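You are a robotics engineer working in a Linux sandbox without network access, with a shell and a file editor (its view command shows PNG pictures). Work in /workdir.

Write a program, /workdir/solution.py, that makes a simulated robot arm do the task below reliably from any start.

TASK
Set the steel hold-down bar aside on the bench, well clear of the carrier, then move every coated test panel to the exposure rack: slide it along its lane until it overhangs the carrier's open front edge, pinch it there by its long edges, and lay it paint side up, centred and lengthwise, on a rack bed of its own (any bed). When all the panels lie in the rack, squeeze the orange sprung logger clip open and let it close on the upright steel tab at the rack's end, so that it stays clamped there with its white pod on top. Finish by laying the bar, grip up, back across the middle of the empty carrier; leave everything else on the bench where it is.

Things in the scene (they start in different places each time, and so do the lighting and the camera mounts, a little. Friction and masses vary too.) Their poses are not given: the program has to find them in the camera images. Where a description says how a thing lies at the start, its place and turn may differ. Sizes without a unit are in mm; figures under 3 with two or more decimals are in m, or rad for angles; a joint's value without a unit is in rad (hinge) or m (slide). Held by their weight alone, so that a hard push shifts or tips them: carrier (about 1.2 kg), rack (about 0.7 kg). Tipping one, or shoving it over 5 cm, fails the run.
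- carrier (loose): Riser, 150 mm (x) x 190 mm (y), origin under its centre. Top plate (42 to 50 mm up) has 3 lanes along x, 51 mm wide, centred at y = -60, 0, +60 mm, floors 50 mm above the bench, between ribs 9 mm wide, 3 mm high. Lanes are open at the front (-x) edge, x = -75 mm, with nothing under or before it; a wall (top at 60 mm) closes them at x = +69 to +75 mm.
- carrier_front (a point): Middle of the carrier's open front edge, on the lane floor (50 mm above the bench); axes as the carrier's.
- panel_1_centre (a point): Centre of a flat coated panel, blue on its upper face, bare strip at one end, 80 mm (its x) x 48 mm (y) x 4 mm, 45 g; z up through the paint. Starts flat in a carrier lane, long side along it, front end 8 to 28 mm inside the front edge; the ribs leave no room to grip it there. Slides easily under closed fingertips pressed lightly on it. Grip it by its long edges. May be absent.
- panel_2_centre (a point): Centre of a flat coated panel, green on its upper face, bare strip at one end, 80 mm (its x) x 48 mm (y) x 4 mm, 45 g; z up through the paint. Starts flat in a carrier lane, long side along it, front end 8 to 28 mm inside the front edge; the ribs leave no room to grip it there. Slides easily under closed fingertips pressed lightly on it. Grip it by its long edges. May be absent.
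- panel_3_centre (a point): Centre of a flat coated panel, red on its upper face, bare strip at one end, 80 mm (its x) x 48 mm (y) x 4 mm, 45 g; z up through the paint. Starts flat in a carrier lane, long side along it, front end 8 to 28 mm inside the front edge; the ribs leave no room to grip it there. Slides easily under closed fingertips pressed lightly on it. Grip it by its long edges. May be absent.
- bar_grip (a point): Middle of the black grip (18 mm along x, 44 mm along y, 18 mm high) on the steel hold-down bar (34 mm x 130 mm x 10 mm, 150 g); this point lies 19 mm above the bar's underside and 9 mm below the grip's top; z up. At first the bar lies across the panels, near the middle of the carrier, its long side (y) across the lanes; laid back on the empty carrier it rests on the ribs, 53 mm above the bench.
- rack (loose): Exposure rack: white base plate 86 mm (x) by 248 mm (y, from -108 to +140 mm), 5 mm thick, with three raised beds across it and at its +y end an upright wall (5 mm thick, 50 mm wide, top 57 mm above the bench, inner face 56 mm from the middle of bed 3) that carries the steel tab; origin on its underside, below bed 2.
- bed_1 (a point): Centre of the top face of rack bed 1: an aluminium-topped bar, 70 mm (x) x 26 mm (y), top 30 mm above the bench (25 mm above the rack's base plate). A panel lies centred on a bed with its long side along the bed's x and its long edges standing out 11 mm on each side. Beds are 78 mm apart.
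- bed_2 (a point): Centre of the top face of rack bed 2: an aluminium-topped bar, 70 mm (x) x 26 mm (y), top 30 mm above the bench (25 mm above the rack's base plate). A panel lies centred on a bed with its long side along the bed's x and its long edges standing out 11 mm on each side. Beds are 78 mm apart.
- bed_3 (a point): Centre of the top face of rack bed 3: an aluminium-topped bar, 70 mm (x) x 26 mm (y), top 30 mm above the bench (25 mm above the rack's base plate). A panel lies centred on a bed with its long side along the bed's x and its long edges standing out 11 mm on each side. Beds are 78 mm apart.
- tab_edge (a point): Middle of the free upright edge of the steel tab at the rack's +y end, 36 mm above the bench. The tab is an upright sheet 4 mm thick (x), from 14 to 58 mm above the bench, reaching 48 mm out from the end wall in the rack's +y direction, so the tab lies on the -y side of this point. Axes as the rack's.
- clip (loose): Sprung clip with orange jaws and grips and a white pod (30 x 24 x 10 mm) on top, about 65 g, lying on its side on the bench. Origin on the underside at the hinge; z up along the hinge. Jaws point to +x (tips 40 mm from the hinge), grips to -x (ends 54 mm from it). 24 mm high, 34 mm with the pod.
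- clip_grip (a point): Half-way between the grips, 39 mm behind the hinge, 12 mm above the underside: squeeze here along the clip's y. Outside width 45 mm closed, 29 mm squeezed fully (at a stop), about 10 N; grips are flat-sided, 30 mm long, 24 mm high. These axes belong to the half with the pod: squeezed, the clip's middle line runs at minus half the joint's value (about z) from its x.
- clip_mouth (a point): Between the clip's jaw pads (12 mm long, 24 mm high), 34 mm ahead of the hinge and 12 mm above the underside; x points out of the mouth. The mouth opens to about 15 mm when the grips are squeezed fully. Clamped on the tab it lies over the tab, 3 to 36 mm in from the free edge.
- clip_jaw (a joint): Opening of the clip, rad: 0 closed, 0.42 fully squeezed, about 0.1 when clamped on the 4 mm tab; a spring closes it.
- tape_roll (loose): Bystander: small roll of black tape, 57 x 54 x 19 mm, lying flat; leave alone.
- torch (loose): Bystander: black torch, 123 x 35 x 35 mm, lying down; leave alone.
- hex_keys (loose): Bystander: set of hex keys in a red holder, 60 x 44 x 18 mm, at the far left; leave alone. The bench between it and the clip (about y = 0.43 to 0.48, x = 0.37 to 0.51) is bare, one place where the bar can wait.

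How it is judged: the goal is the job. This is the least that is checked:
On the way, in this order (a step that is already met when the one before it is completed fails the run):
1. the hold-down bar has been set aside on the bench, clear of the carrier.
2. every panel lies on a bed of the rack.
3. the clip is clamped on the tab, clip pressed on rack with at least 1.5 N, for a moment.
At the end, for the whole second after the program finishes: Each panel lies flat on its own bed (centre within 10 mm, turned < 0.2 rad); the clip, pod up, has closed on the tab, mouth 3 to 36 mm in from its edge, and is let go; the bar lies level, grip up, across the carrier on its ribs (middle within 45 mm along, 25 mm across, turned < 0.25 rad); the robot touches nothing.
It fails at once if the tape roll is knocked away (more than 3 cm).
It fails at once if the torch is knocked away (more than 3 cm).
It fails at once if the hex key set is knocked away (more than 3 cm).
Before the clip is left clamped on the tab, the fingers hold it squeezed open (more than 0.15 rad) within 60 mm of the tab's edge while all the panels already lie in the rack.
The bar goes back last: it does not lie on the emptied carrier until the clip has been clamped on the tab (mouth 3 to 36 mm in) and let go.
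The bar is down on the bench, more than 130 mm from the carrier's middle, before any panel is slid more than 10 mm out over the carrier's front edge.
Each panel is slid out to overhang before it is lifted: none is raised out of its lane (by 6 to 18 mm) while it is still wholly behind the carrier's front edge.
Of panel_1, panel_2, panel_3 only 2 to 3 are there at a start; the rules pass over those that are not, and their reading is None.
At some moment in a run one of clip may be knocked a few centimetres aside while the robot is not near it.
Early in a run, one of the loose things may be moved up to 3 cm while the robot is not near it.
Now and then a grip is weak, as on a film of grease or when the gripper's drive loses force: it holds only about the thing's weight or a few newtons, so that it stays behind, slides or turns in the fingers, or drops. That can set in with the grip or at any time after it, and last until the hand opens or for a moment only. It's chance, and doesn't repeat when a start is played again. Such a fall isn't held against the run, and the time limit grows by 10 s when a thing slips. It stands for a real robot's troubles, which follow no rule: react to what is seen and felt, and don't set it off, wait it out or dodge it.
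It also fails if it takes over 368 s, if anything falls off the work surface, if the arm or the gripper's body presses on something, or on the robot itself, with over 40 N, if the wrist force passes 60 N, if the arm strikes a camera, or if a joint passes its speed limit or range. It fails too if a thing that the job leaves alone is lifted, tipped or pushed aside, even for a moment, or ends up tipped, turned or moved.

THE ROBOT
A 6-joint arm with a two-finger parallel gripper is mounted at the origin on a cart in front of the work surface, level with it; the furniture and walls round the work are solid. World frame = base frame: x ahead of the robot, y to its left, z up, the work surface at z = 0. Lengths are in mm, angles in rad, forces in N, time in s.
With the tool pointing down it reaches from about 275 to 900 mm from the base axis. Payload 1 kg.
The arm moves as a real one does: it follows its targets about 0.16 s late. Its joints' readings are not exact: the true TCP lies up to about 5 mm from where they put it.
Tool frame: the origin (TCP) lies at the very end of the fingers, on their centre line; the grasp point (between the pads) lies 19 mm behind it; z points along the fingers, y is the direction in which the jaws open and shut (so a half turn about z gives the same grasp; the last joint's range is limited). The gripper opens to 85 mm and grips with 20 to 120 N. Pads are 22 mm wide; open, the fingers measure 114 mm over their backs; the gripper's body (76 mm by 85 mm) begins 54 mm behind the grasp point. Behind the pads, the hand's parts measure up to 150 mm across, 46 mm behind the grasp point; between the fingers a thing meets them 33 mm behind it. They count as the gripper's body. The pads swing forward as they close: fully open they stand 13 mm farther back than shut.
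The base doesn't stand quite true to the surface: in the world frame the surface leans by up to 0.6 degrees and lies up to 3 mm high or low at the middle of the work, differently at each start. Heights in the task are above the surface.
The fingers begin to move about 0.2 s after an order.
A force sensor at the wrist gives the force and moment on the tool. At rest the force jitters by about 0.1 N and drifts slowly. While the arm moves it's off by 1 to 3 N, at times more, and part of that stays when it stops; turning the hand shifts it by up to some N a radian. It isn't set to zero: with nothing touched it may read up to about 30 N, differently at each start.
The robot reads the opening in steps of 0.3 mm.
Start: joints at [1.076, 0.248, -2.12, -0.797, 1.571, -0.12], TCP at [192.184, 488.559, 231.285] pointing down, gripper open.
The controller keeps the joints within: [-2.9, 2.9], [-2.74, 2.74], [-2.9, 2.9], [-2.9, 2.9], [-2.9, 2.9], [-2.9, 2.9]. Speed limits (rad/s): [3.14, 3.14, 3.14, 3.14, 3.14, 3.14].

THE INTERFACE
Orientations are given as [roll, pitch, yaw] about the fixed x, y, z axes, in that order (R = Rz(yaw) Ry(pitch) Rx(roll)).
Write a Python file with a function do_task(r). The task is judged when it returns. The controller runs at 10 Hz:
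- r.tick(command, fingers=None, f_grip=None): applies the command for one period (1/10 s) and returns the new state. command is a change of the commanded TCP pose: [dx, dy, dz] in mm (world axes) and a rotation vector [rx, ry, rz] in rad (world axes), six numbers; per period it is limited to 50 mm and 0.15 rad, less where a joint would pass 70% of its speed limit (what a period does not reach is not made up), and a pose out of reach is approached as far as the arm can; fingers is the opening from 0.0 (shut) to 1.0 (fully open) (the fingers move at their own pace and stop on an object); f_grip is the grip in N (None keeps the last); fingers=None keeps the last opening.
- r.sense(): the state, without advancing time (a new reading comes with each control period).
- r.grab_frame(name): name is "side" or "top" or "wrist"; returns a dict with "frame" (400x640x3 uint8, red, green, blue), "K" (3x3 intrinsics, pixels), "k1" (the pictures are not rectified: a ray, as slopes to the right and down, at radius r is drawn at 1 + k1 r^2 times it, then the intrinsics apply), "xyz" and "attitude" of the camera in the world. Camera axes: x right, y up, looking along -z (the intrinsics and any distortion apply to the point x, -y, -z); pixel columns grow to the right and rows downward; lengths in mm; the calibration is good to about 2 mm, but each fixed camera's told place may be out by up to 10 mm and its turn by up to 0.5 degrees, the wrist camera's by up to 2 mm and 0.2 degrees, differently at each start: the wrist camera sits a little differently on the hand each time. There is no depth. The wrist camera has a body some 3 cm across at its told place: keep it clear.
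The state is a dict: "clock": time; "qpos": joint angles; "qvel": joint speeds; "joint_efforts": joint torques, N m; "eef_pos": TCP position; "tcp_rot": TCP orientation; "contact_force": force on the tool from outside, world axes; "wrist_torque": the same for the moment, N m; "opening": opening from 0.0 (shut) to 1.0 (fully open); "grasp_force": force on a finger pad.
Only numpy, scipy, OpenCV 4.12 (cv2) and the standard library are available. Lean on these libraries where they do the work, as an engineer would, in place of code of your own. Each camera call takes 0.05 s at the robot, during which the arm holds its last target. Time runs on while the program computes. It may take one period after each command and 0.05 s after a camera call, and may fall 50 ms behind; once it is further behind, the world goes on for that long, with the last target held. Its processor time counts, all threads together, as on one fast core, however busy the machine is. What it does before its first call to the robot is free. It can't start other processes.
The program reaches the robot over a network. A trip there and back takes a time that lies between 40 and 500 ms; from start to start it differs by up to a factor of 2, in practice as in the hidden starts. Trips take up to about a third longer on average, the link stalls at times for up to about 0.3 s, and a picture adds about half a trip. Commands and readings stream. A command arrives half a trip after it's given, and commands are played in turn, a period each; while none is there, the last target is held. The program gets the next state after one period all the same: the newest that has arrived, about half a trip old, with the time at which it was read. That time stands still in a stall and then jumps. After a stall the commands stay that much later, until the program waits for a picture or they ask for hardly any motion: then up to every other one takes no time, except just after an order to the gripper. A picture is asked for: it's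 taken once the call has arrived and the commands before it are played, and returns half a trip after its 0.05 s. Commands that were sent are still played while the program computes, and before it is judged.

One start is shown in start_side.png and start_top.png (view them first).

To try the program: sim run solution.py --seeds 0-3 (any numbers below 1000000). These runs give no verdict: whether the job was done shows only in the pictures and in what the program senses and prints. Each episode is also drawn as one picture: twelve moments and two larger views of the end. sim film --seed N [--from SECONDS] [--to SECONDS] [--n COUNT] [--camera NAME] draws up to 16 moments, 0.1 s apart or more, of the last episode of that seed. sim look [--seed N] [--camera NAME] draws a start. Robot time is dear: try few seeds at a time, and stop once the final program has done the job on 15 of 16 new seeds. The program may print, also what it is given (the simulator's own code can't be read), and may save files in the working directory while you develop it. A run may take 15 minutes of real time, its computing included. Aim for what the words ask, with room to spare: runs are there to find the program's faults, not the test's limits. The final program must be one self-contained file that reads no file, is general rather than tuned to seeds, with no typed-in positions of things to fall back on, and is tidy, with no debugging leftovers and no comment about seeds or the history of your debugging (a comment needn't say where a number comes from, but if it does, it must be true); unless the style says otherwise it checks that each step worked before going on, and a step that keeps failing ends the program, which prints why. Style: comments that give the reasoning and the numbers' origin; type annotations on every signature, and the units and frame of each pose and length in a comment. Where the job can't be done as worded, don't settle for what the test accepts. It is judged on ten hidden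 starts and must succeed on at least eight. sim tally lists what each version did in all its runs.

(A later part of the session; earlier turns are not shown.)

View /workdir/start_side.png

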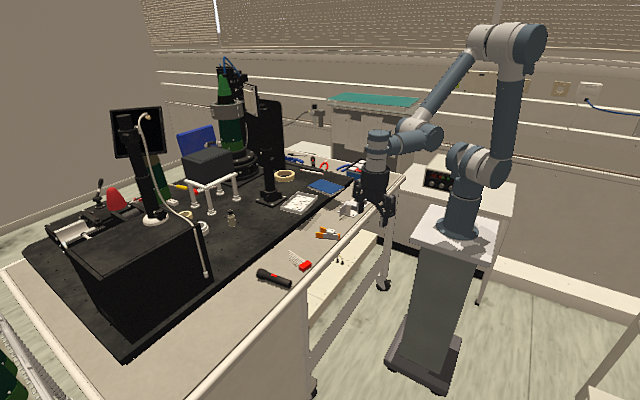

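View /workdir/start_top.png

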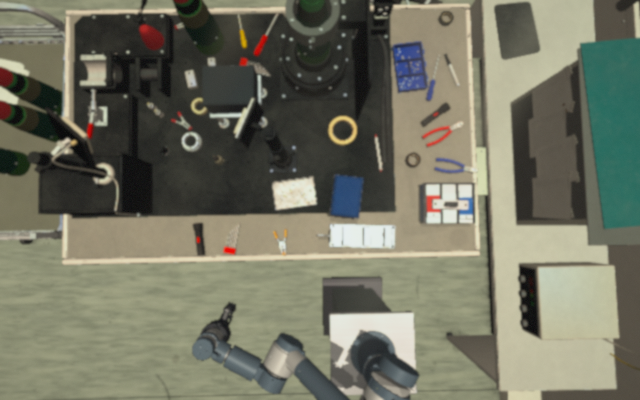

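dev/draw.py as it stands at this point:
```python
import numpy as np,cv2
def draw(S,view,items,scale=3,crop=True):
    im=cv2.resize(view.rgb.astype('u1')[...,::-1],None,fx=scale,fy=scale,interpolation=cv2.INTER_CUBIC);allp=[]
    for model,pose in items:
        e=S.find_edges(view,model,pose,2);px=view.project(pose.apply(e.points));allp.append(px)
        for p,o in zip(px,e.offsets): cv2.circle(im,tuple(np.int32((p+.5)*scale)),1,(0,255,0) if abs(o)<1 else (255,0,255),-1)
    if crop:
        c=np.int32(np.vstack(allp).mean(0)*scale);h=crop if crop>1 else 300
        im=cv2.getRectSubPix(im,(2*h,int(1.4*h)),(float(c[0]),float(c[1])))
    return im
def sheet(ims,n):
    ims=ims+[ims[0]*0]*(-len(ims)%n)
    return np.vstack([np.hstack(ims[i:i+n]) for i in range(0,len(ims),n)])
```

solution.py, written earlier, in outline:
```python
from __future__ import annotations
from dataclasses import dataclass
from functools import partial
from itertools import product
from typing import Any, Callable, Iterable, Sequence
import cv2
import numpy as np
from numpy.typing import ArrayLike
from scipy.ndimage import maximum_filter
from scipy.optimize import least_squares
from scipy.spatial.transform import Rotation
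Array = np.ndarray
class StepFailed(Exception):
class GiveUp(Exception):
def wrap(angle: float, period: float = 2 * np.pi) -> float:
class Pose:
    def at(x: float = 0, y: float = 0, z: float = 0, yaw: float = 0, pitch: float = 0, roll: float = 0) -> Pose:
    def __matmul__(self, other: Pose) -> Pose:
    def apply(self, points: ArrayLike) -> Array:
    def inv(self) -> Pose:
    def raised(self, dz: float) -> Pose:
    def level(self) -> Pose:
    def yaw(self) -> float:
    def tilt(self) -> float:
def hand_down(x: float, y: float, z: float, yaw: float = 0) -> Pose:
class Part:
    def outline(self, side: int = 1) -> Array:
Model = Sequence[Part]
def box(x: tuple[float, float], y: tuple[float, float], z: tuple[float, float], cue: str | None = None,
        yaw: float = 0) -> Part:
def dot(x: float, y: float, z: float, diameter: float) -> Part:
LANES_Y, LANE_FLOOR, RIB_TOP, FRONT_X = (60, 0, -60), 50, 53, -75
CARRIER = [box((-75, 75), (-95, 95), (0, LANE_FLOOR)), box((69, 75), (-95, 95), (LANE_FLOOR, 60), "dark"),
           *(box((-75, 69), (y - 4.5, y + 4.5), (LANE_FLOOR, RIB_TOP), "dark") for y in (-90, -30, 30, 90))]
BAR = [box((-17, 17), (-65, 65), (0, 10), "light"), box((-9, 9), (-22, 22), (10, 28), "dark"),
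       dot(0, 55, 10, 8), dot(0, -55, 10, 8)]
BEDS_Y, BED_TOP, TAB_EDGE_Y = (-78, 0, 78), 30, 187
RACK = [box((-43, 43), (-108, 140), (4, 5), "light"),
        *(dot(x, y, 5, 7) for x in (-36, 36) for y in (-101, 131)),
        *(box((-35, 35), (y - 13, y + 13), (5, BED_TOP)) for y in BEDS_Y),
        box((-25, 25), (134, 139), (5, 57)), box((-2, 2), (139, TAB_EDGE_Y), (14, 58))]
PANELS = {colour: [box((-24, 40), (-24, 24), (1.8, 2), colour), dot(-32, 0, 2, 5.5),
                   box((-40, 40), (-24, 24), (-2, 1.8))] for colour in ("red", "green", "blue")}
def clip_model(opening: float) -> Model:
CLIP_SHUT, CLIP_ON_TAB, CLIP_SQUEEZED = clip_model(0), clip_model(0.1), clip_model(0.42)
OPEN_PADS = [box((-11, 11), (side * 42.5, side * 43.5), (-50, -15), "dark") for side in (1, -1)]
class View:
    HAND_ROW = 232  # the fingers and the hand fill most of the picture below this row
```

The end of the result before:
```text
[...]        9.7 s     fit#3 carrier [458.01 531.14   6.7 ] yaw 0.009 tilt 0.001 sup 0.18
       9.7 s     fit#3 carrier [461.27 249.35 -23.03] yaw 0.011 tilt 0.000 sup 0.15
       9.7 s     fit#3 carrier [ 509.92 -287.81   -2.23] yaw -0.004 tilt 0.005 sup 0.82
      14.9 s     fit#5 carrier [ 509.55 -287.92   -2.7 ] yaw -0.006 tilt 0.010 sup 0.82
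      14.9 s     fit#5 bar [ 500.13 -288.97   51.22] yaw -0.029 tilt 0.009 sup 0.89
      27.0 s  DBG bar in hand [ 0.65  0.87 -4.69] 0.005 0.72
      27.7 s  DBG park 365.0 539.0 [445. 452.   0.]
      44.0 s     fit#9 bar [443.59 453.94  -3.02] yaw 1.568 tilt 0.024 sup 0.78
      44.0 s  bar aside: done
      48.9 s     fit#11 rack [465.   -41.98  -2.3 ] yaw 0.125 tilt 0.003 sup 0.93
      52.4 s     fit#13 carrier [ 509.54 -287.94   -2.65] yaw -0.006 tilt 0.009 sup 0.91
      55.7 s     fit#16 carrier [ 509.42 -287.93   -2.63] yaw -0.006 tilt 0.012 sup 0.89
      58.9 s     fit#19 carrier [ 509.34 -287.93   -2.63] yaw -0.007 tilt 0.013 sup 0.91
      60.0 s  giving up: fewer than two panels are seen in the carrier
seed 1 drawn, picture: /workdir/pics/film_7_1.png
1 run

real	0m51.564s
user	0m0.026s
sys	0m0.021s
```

```bash
cd /workdir/dev; cat > lg.py <<'E'
import sys;sys.path.insert(0,'/workdir')
import solution as S,pickle,numpy as np,cv2
from solution import *
from draw import *
np.set_printoptions(suppress=True,precision=2,linewidth=200)
def load(s): return pickle.load(open(f'/workdir/dev/log_{s}.pkl','rb'))
def frames(s,idx,out='a.png',n=3):
    L=load(s);ims=[]
    M={'carrier':CARRIER,'rack':RACK,'bar':BAR,'clip':CLIP_SHUT,**PANELS}
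    for i in idx:
        if i>=len(L['frames']):break
        st,f=L['frames'][i];im=f['frame'][...,::-1].copy()
        for name,j,nv,p,R,sup,me in L['fits']:
            if j==i:
                v=View(f,me)
                for part in M[name]:
                    if part.cue: cv2.polylines(im,[np.int32(v.project(Pose(p,R).apply(part.outline()))*16)],1,(255,0,255),1,cv2.LINE_AA,4)
        cv2.putText(im,f"{s}#{i} {st['clock']:.1f}s",(5,390),0,.7,(0,255,255),2);ims.append(im)
    cv2.imwrite('/workdir/dev/'+out,sheet(ims,n))
if __name__=='__main__': frames(sys.argv[1],eval(sys.argv[2]))
E
python3 lg.py 1 '[5,6,7,9,11,13]'; python3 -c "
from lg import *
L=load(1);v=View(L['frames'][14][1])
for c in PANELS:
    mask = np.uint8(v.cue(c)[:232] > 0.45);print(c,mask.sum(),len(paint_guesses(v,c)))
    for g in paint_guesses(v,c):
        f=refine([v],PANELS[c],g,ANYHOW);print(g.p,g.tilt,f.pose.p,f.support)
"
```

View /workdir/dev/a.png

```text
red 4515 0
green 4668 0
blue 4550 0
```

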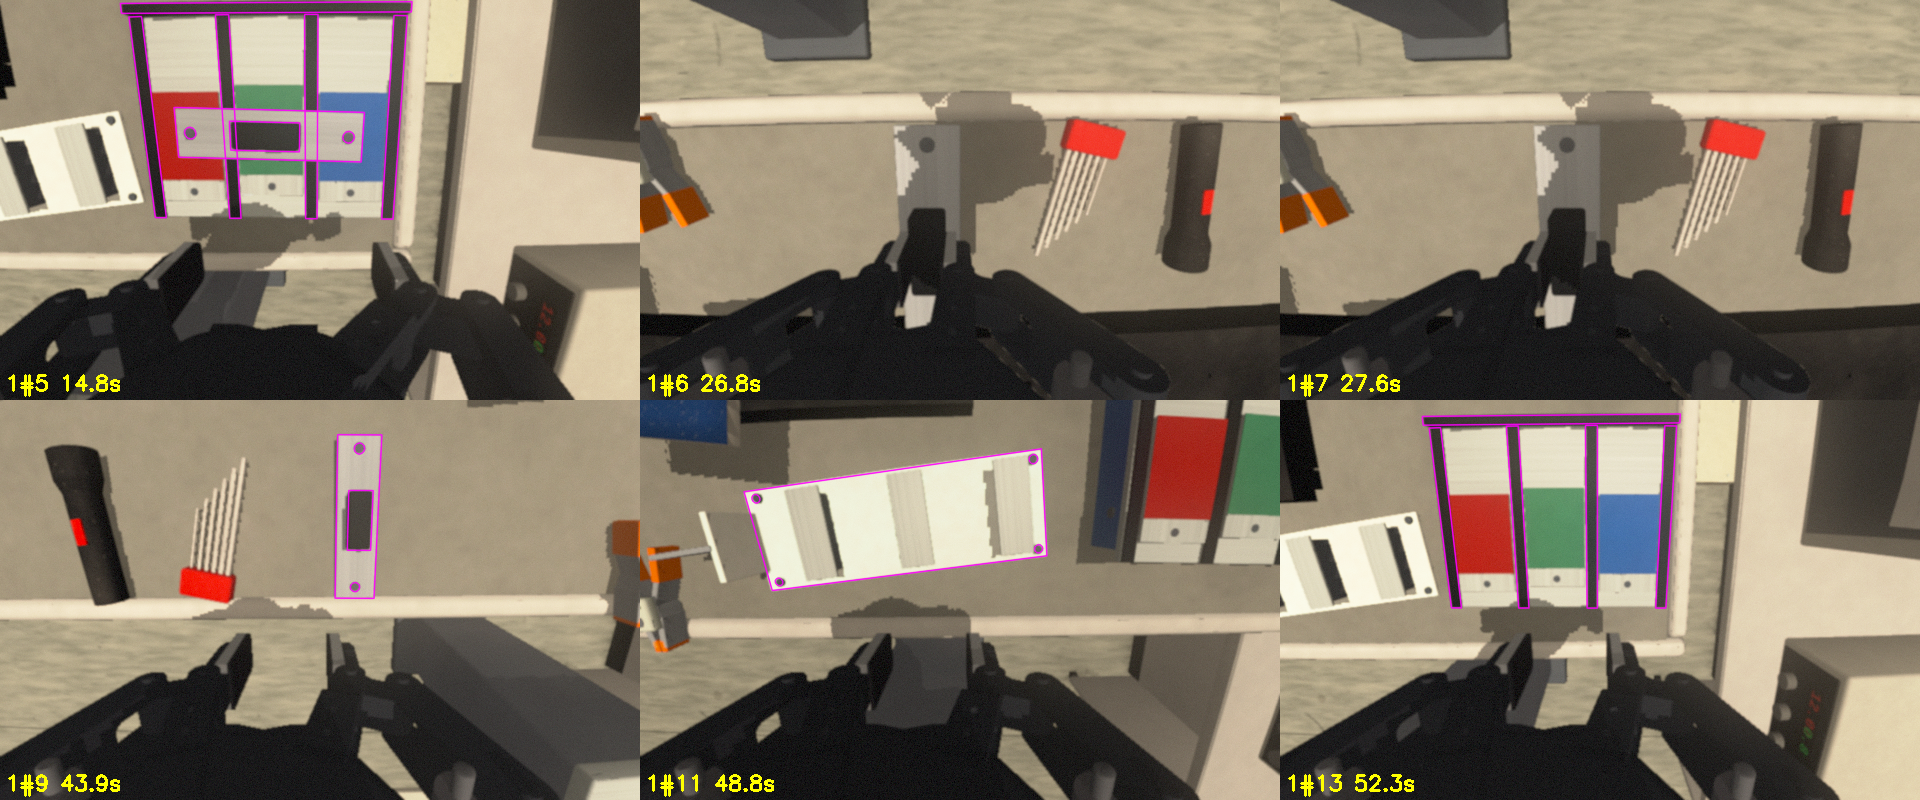

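```bash
cd /workdir/dev; python3 -c "
from lg import *
L=load(1);view=View(L['frames'][14][1]);colour='red'
mask = np.uint8(view.cue(colour)[:view.last_row] > 0.45)
corners = PANELS[colour][0].outline()[::-1]
for patch in cv2.findContours(mask, cv2.RETR_EXTERNAL, cv2.CHAIN_APPROX_NONE)[0]:
    hull=cv2.convexHull(patch);quad = cv2.approxPolyN(hull.astype(np.float32), 4).reshape(4, 2).astype(float);print(quad,corners)
    for start in range(4):
      for cc in (corners,corners*[1,1,0]):
        print(cv2.solvePnPGeneric(np.ascontiguousarray(cc), np.roll(quad, start, 0), view.K, np.array([view.k1, 0, 0, 0]), flags=cv2.SOLVEPNP_IPPE)[3].T)
for c,f,s in L['ticks']:
    if 19<s['clock']<23.5 or 27.5<s['clock']<39: print(round(s['clock'],2),c[:3],f,s['eef_pos'],round(s['opening']*85,1),round(s['grasp_force'],1),s['contact_force'])
"
```

```text
[[232.51 172.  ]
 [175.67 172.  ]
 [167.23  96.03]
 [226.84  94.1 ]] [[ 40. -24.   2.]
 [-24. -24.   2.]
 [-24.  24.   2.]
 [ 40.  24.   2.]]
[[57.27 81.84]]
[[2.55 5.17]]
[[49.6  50.16]]
[[0.58 1.86]]
[[57.58 58.01]]
[[2.55 5.17]]
[[46.74 47.53]]
[[0.58 1.86]]
19.03 [0. 0. 0.] None [ 500.15 -289.11   64.58] 43.9 0.0 [-0.65 -4.29 -2.47]
19.14 [0. 0. 0.] None [ 500.11 -289.08   64.5 ] 43.9 0.0 [-0.52 -4.31 -2.52]
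19.24 [0. 0. 0.] None [ 500.09 -289.07   64.47] 32.0 0.0 [-0.5  -4.16 -2.59]
19.34 [0. 0. 0.] None [ 500.29 -289.08   64.61] 17.2 22.1 [-1.96 -4.12  3.22]
19.44 [0. 0. 0.] None [ 500.4  -289.24   64.82] 16.3 60.6 [-0.13 -4.37 -2.81]
19.53 [0. 0. 0.] None [ 500.42 -289.25   64.82] 16.3 60.8 [-0.4  -4.14 -1.02]
19.64 [0. 0. 0.] None [ 500.4  -289.25   64.81] 16.3 60.8 [-0.54 -4.23 -0.95]
19.73 [0. 0. 0.] None [ 500.4  -289.24   64.81] 16.3 60.8 [-0.57 -4.09 -1.04]
19.84 [0.   0.   2.81] None [ 500.4  -289.24   64.81] 16.3 60.8 [-0.54 -4.17 -1.05]
19.93 [0.  0.  6.7] None [ 500.41 -289.25   64.81] 16.3 60.8 [-0.54 -4.08 -1.23]
20.02 [0. 0. 8.] None [ 500.4  -289.25   64.8 ] 16.3 60.9 [-0.5  -4.08 -0.57]
20.14 [0.  0.  6.7] None [ 500.24 -289.15   64.81] 16.3 60.8 [ 0.34 -4.71 -1.35]
20.24 [0.   0.   2.81] None [ 497.92 -287.45   66.47] 16.3 60.4 [-1.03 -3.48 -5.34]
20.34 [-0.05  0.62  0.  ] None [ 498.92 -288.29   75.09] 16.3 60.4 [-0.37 -4.37 -3.87]
20.44 [-0.13  1.82  0.  ] None [ 498.85 -288.15   82.76] 16.3 60.4 [-0.33 -3.54 -4.62]
20.54 [-0.22  2.98  0.  ] None [ 498.94 -288.18   88.05] 16.3 60.4 [-0.55 -3.82 -3.43]
20.64 [-0.3  4.1  0. ] None [ 499.02 -288.29   90.11] 16.3 60.4 [-0.87 -4.39 -3.93]
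20.74 [-0.38  5.18  0.  ] None [ 499.55 -287.43   90.8 ] 16.3 60.4 [-0.93 -4.32 -4.18]
20.82 [-0.46  6.21  0.  ] None [ 500.49 -286.37   91.65] 16.3 60.4 [-0.54 -4.67 -3.75]
20.94 [-0.53  7.21  0.  ] None [ 499.33 -281.78   90.88] 16.3 60.4 [-0.89 -4.34 -4.56]
21.03 [-0.6   8.16  0.  ] None [ 499.03 -277.63   90.98] 16.3 60.4 [-0.61 -4.36 -4.17]
21.13 [-0.67  9.08  0.  ] None [ 498.87 -272.27   91.34] 16.3 60.4 [-0.89 -4.03 -4.37]
21.24 [-0.73  9.95  0.  ] None [ 498.3  -265.12   91.32] 16.3 60.4 [-0.99 -4.72 -4.47]
21.32 [-0.79 10.78  0.  ] None [ 497.92 -258.95   91.38] 16.3 60.4 [-0.86 -4.62 -4.33]
21.44 [-0.85 11.56  0.  ] None [ 497.25 -249.21   91.44] 16.3 60.4 [-0.64 -5.06 -4.04]
21.53 [-0.91 12.31  0.  ] None [ 496.66 -240.7    91.5 ] 16.3 60.4 [-1.43 -4.35 -3.71]
21.64 [-0.96 13.02  0.  ] None [ 495.9  -229.7    91.56] 16.3 60.4 [-0.38 -4.66 -3.95]
21.73 [-1.01 13.68  0.  ] None [ 495.24 -219.65   91.63] 16.3 60.4 [-0.72 -5.56 -2.82]
21.84 [-1.05 14.3   0.  ] None [ 494.37 -206.92   91.69] 16.3 60.4 [-0.57 -5.16 -3.5 ]
21.94 [-1.1  14.88  0.  ] None [ 493.5  -194.41   91.75] 16.3 60.4 [-0.57 -4.88 -4.4 ]
22.02 [-1.14 15.42  0.  ] None [ 492.84 -184.58   91.81] 16.3 60.4 [-1.2  -4.97 -4.32]
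22.11 [-1.17 15.92  0.  ] None [ 491.98 -172.04   91.86] 16.3 60.4 [-0.27 -4.42 -4.24]
22.24 [-1.21 16.38  0.  ] None [ 490.67 -152.88   91.94] 16.3 60.4 [-0.06 -4.78 -4.12]
22.33 [-1.24 16.79  0.  ] None [ 489.72 -139.11   91.99] 16.3 60.4 [-0.75 -5.43 -3.39]
22.44 [-1.27 17.16  0.  ] None [ 488.55 -122.27   92.04] 16.3 60.4 [ 0.24 -5.67 -3.5 ]
22.54 [-1.29 17.5   0.  ] None [ 487.44 -106.22   92.09] 16.3 60.4 [-0.47 -5.6  -4.2 ]
22.61 [-1.31 17.79  0.  ] None [486.68 -95.26  92.12] 16.3 60.4 [-0.02 -5.77 -3.64]
22.74 [-1.33 18.03  0.  ] None [485.09 -72.81  92.17] 16.3 60.4 [-0.48 -6.56 -4.06]
22.84 [-1.35 18.24  0.  ] None [483.86 -55.54  92.2 ] 16.3 60.4 [-0.44 -5.16 -3.67]
22.93 [-1.36 18.41  0.  ] None [482.72 -39.44  92.23] 16.3 60.4 [ 0.18 -5.4  -3.16]
23.02 [-1.37 18.53  0.  ] None [481.55 -23.11  92.25] 16.3 60.4 [ 0.14 -5.95 -4.36]
23.13 [-1.37 18.62  0.  ] None [480.13  -3.56  92.28] 16.3 60.4 [-0.76 -5.92 -5.33]
23.23 [-1.38 18.66  0.  ] None [478.8   14.69  92.29] 16.3 60.4 [ 0.25 -6.12 -3.78]
23.34 [-1.38 18.66  0.  ] None [477.33  34.62  92.28] 16.3 60.4 [-0.92 -6.23 -3.89]
23.44 [-1.37 18.62  0.  ] None [475.71  53.13  92.35] 16.3 60.4 [ 0.18 -6.09 -4.22]
27.71 [0. 0. 0.] None [445.   457.5   91.44] 16.3 60.4 [ 1.02 -3.98 -4.05]
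27.8 [-0.43 -2.46  0.  ] None [444.99 457.49  91.43] 16.3 60.4 [ 0.94 -3.99 -4.15]
27.89 [-0.43 -2.46  0.  ] None [445.   457.49  91.44] 16.3 60.4 [ 0.93 -3.98 -3.95]
28.01 [ 0.    0.   -2.28] None [444.95 457.55  91.44] 16.3 60.4 [ 1.05 -4.06 -3.93]
28.1 [ 0.   0.  -6.1] None [444.45 457.5   91.27] 16.3 60.4 [ 1.7  -3.38 -3.3 ]
28.21 [ 0.    0.   -8.84] None [442.31 454.75  88.75] 16.3 60.4 [ 0.67 -3.77 -4.53]
28.3 [  0.     0.   -10.48] None [443.12 453.91  89.05] 16.3 60.4 [ 0.97 -4.1  -4.23]
28.4 [  0.     0.   -11.02] None [444.97 454.61  87.88] 16.3 60.4 [ 1.32 -3.82 -2.79]
28.51 [  0.     0.   -10.48] None [444.19 453.28  78.03] 16.3 60.4 [ 1.67 -3.86 -3.13]
28.61 [ 0.    0.   -8.84] None [444.17 452.9   67.71] 16.3 60.4 [ 1.03 -4.22 -3.59]
28.69 [ 0.   0.  -6.1] None [444.08 452.65  58.55] 16.3 60.4 [ 0.93 -3.89 -3.88]
28.78 [ 0.    0.   -2.28] None [443.59 452.15  48.25] 16.3 60.4 [ 1.63 -3.49 -3.27]
28.89 [0. 0. 0.] None [442.81 451.46  37.28] 16.3 60.4 [ 1.12 -3.94 -3.66]
28.99 [0. 0. 0.] None [442.66 451.33  29.79] 16.3 60.4 [ 1.04 -3.75 -4.19]
29.1 [0. 0. 0.] None [443.45 451.98  26.24] 16.3 60.4 [ 1.08 -3.63 -4.36]
29.21 [0. 0. 0.] None [443.94 452.39  25.44] 16.3 60.4 [ 0.93 -3.64 -4.1 ]
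29.31 [0. 0. 0.] None [444.23 452.63  25.51] 16.3 60.4 [ 0.87 -3.8  -3.76]
29.38 [0. 0. 0.] None [444.25 452.64  25.45] 16.3 60.4 [ 0.85 -3.58 -3.8 ]
29.49 [0. 0. 0.] None [444.21 452.61  25.3 ] 16.3 60.4 [ 0.92 -3.78 -3.93]
29.61 [ 0.    0.   -0.25] None [444.18 452.6   25.18] 16.3 60.4 [ 0.99 -3.78 -3.74]
29.71 [ 0.    0.   -0.25] None [444.18 452.59  25.12] 16.3 60.4 [ 1.02 -3.73 -3.78]
29.81 [ 0.    0.   -0.25] None [444.17 452.59  25.07] 16.3 60.4 [ 0.86 -3.73 -3.82]
29.9 [ 0.    0.   -0.25] None [444.11 452.55  24.85] 16.3 60.4 [ 0.94 -3.78 -3.88]
30.0 [ 0.    0.   -0.25] None [444.16 452.57  24.66] 16.3 60.4 [ 1.04 -3.69 -3.92]
30.1 [ 0.    0.   -0.25] None [444.1  452.52  24.35] 16.3 60.4 [ 0.76 -3.73 -3.82]
30.2 [ 0.    0.   -0.25] None [444.06 452.49  24.06] 16.3 60.4 [ 0.76 -3.8  -3.95]
30.31 [ 0.    0.   -0.25] None [444.23 452.62  23.93] 16.3 60.4 [ 0.86 -3.72 -3.79]
30.38 [ 0.    0.   -0.25] None [444.21 452.62  23.77] 16.3 60.4 [ 1.02 -3.64 -3.75]
30.49 [ 0.    0.   -0.25] None [444.16 452.58  23.43] 16.3 60.4 [ 1.07 -3.62 -4.08]
30.59 [ 0.    0.   -0.25] None [444.12 452.55  23.14] 16.3 60.4 [ 1.   -3.68 -3.86]
30.7 [ 0.    0.   -0.25] None [444.08 452.52  22.84] 16.3 60.4 [ 0.96 -3.53 -3.93]
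30.81 [ 0.    0.   -0.25] None [444.15 452.58  22.61] 16.3 60.4 [ 0.91 -3.73 -3.75]
30.91 [ 0.    0.   -0.25] None [444.24 452.64  22.46] 16.3 60.4 [ 1.16 -3.65 -3.82]
31.01 [ 0.    0.   -0.25] None [444.18 452.57  22.14] 16.3 60.4 [ 1.01 -3.75 -3.9 ]
31.1 [ 0.    0.   -0.25] None [444.14 452.57  21.89] 16.3 60.4 [ 1.15 -3.74 -3.92]
31.21 [ 0.    0.   -0.25] None [444.11 452.53  21.58] 16.3 60.4 [ 0.98 -3.58 -3.89]
31.29 [ 0.    0.   -0.25] None [444.08 452.5   21.36] 16.3 60.4 [ 0.93 -3.76 -3.76]
31.4 [ 0.    0.   -0.25] None [444.21 452.61  21.19] 16.3 60.4 [ 0.88 -3.81 -3.76]
31.51 [ 0.    0.   -0.25] None [444.2  452.61  20.93] 16.3 60.4 [ 0.82 -3.79 -3.79]
31.61 [ 0.    0.   -0.25] None [444.15 452.57  20.63] 16.3 60.4 [ 0.83 -3.93 -3.81]
31.71 [ 0.    0.   -0.25] None [444.13 452.55  20.37] 16.3 60.4 [ 0.8  -3.76 -3.93]
31.81 [ 0.    0.   -0.25] None [444.09 452.51  20.09] 16.3 60.4 [ 0.74 -3.8  -3.94]
31.88 [ 0.    0.   -0.25] None [444.08 452.52  19.9 ] 16.3 60.4 [ 0.67 -3.91 -3.91]
31.99 [ 0.    0.   -0.25] None [444.25 452.64  19.77] 16.3 60.4 [ 0.73 -3.76 -3.81]
32.1 [ 0.    0.   -0.25] None [444.18 452.59  19.43] 16.3 60.4 [ 0.75 -3.76 -4.01]
32.21 [ 0.    0.   -0.25] None [444.15 452.56  19.15] 16.3 60.4 [ 0.73 -3.8  -3.78]
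32.31 [ 0.    0.   -0.25] None [444.11 452.53  18.86] 16.3 60.4 [ 0.8  -3.76 -3.78]
32.41 [ 0.    0.   -0.25] None [444.08 452.51  18.59] 16.3 60.4 [ 0.71 -3.68 -3.85]
32.51 [ 0.    0.   -0.25] None [444.23 452.62  18.47] 16.3 60.4 [ 0.81 -3.81 -3.59]
32.59 [ 0.    0.   -0.25] None [444.2  452.62  18.24] 16.3 60.4 [ 0.71 -3.81 -3.97]
32.71 [ 0.    0.   -0.25] None [444.15 452.57  17.9 ] 16.3 60.4 [ 0.64 -3.83 -3.72]
32.81 [ 0.    0.   -0.25] None [444.12 452.54  17.63] 16.3 60.4 [ 0.84 -3.71 -3.71]
32.88 [ 0.    0.   -0.25] None [444.09 452.52  17.44] 16.3 60.4 [ 0.66 -3.77 -3.55]
33.0 [ 0.    0.   -0.25] None [444.17 452.6   17.17] 16.3 60.4 [ 0.64 -3.81 -3.55]
33.09 [ 0.    0.   -0.25] None [444.22 452.64  17.01] 16.3 60.4 [ 0.65 -4.02 -3.76]
33.2 [ 0.    0.   -0.25] None [444.16 452.57  16.68] 16.3 60.4 [ 0.79 -3.95 -3.69]
33.3 [ 0.    0.   -0.25] None [444.14 452.55  16.44] 16.3 60.4 [ 0.85 -3.82 -3.62]
33.41 [ 0.    0.   -0.25] None [444.09 452.51  16.14] 16.3 60.4 [ 0.74 -3.91 -3.73]
33.51 [ 0.    0.   -0.25] None [444.13 452.56  15.91] 16.3 60.4 [ 0.73 -3.83 -3.77]
33.59 [ 0.    0.   -0.25] None [444.25 452.64  15.82] 16.3 60.4 [ 0.66 -3.74 -3.73]
33.71 [ 0.    0.   -0.25] None [444.17 452.59  15.45] 16.3 60.4 [ 0.79 -3.64 -3.85]
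33.81 [ 0.    0.   -0.25] None [444.12 452.58  15.18] 16.3 60.4 [ 0.89 -3.83 -3.91]
33.91 [ 0.    0.   -0.25] None [444.06 452.56  14.9 ] 16.3 60.4 [ 0.67 -3.92 -3.76]
34.0 [ 0.    0.   -0.25] None [444.06 452.56  14.66] 16.3 60.4 [ 0.77 -4.06 -3.83]
34.08 [ 0.    0.   -0.25] None [444.18 452.66  14.58] 16.3 60.4 [ 0.83 -4.   -3.75]
34.19 [ 0.    0.   -0.25] None [444.14 452.64  14.26] 16.3 60.4 [ 0.78 -3.9  -3.91]
34.31 [ 0.    0.   -0.25] None [444.13 452.61  13.94] 16.3 60.4 [ 0.76 -3.95 -3.82]
34.38 [ 0.    0.   -0.25] None [444.14 452.61  13.76] 16.3 60.4 [ 0.76 -4.03 -3.75]
34.5 [ 0.    0.   -0.25] None [444.13 452.61  13.46] 16.3 60.4 [ 0.97 -3.91 -3.75]
34.59 [ 0.    0.   -0.25] None [444.12 452.6   13.23] 16.3 60.4 [ 0.83 -3.93 -3.7 ]
34.7 [ 0.    0.   -0.25] None [444.13 452.6   12.97] 16.3 60.4 [ 0.79 -3.94 -3.65]
34.8 [ 0.    0.   -0.25] None [444.12 452.6   12.71] 16.3 60.4 [ 0.84 -4.05 -3.72]
34.91 [ 0.    0.   -0.25] None [444.11 452.6   12.44] 16.3 60.4 [ 0.88 -3.94 -3.71]
35.01 [ 0.    0.   -0.25] None [444.12 452.62  12.2 ] 16.3 60.4 [ 0.78 -4.08 -3.68]
35.1 [ 0.    0.   -0.25] None [444.11 452.61  11.96] 16.3 60.4 [ 0.9 -3.9 -3.6]
35.18 [ 0.    0.   -0.25] None [444.12 452.61  11.76] 16.3 60.4 [ 0.8  -3.95 -3.75]
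35.31 [ 0.    0.   -0.25] None [444.13 452.6   11.44] 16.3 60.4 [ 0.88 -3.86 -3.74]
35.4 [ 0.    0.   -0.25] None [444.12 452.6   11.22] 16.3 60.4 [ 0.81 -3.77 -3.74]
35.5 [ 0.    0.   -0.25] None [444.13 452.61  10.97] 16.3 60.4 [ 0.84 -4.08 -3.47]
35.61 [ 0.    0.   -0.25] None [444.24 452.74  10.89] 16.3 60.5 [ 0.69 -4.06 -2.85]
35.7 [ 0.    0.   -0.25] None [444.34 452.83  10.84] 16.3 60.7 [ 0.61 -4.17 -1.91]
35.81 [ 0.    0.   -0.25] None [444.49 452.98  10.81] 16.3 60.8 [ 0.39 -4.21 -0.74]
35.89 [0.   0.   1.53] None [444.63 453.09  10.8 ] 16.3 61.0 [-0.02 -4.34  0.43]
35.99 [0. 0. 0.] 0.19192037470725995 [444.78 453.21  10.77] 16.3 61.2 [-0.23 -4.67  2.07]
36.08 [0. 0. 0.] 0.2389791982366717 [444.9  453.32  10.76] 16.3 61.4 [-0.36 -4.76  3.5 ]
36.2 [0. 0. 0.] 0.28603802176608345 [444.92 453.34  10.76] 16.3 61.4 [-0.41 -4.7   3.37]
36.31 [0. 0. 0.] 0.3330968452954952 [444.93 453.34  10.76] 16.3 61.4 [-0.31 -4.66  3.33]
36.41 [0. 0. 0.] 0.380155668824907 [444.93 453.35  10.77] 16.3 61.4 [-0.36 -4.61  3.34]
36.51 [0. 0. 0.] 0.42721449235431874 [443.93 452.41   9.28] 20.2 0.0 [ 0.24 -4.41 -3.22]
36.6 [0. 0. 0.] 0.47058823529411764 [444.81 453.16  10.49] 24.3 0.0 [ 1.1  -3.73 -1.6 ]
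36.71 [0. 0. 0.] None [444.13 452.65   9.59] 28.2 0.0 [ 0.82 -4.06 -2.59]
36.81 [0. 0. 0.] None [444.3  452.72   9.9 ] 32.3 0.0 [ 0.57 -4.05 -2.65]
36.91 [0. 0. 0.] None [444.28 452.76  10.15] 36.2 0.0 [ 0.73 -4.03 -2.19]
37.01 [0. 0. 0.] None [444.44 452.89  10.66] 40.0 0.0 [ 0.79 -3.99 -2.21]
37.08 [0.   0.   3.97] None [444.44 452.87  10.79] 40.0 0.0 [ 0.93 -3.97 -2.21]
37.21 [ 0.    0.   10.47] None [444.47 452.9   10.97] 40.0 0.0 [ 1.   -3.9  -2.38]
37.3 [ 0.   0.  14.8] None [444.48 452.84  11.04] 40.0 0.0 [ 0.95 -3.81 -2.55]
37.4 [ 0.    0.   16.97] None [444.16 452.57  12.57] 40.0 0.0 [ 1.22 -3.16 -2.65]
37.51 [ 0.    0.   16.97] None [443.84 452.3   19.5 ] 40.0 0.0 [ 1.58 -3.68 -2.68]
37.61 [ 0.   0.  14.8] None [444.2  452.59  31.87] 40.0 0.0 [ 1.29 -3.02 -2.65]
37.7 [ 0.    0.   10.47] None [444.5  452.85  46.1 ] 40.0 0.0 [ 0.65 -3.52 -2.34]
37.81 [0.   0.   3.97] None [444.7  453.02  64.23] 40.0 0.0 [ 0.81 -3.62 -2.29]
37.89 [-0.12 -0.04  0.  ] None [444.81 453.12  77.72] 40.0 0.0 [ 1.16 -3.84 -1.66]
38.0 [-0.36 -0.11  0.  ] None [444.35 452.76  91.93] 40.0 0.0 [ 0.56 -3.77 -2.24]
38.11 [-0.58 -0.18  0.  ] None [443.56 452.09  99.54] 40.0 0.0 [ 0.35 -3.9  -2.14]
38.2 [-0.79 -0.25  0.  ] None [443.03 451.66 101.33] 40.0 0.0 [ 1.16 -3.74 -2.55]
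38.3 [-0.99 -0.31  0.  ] None [443.02 451.65 101.85] 40.0 0.0 [ 1.08 -3.96 -2.45]
38.4 [-1.18 -0.37  0.  ] None [443.11 451.69 102.26] 40.0 0.0 [ 0.93 -3.84 -2.59]
38.51 [-1.35 -0.42  0.  ] None [443.32 451.78 102.96] 40.0 0.0 [ 1.18 -3.85 -2.66]
38.61 [-1.51 -0.47  0.  ] None [443.18 451.55 103.39] 40.0 0.0 [ 1.33 -3.87 -2.6 ]
38.71 [-1.66 -0.52  0.  ] None [442.07 450.57 102.9 ] 40.0 0.0 [ 0.85 -3.85 -2.32]
38.8 [-1.8  -0.56  0.  ] None [441.44 449.93 103.05] 40.0 0.0 [ 1.6  -4.02 -1.9 ]
38.91 [-1.92 -0.6   0.  ] None [440.32 449.09 103.04] 40.0 0.0 [ 1.06 -3.96 -2.72]
```

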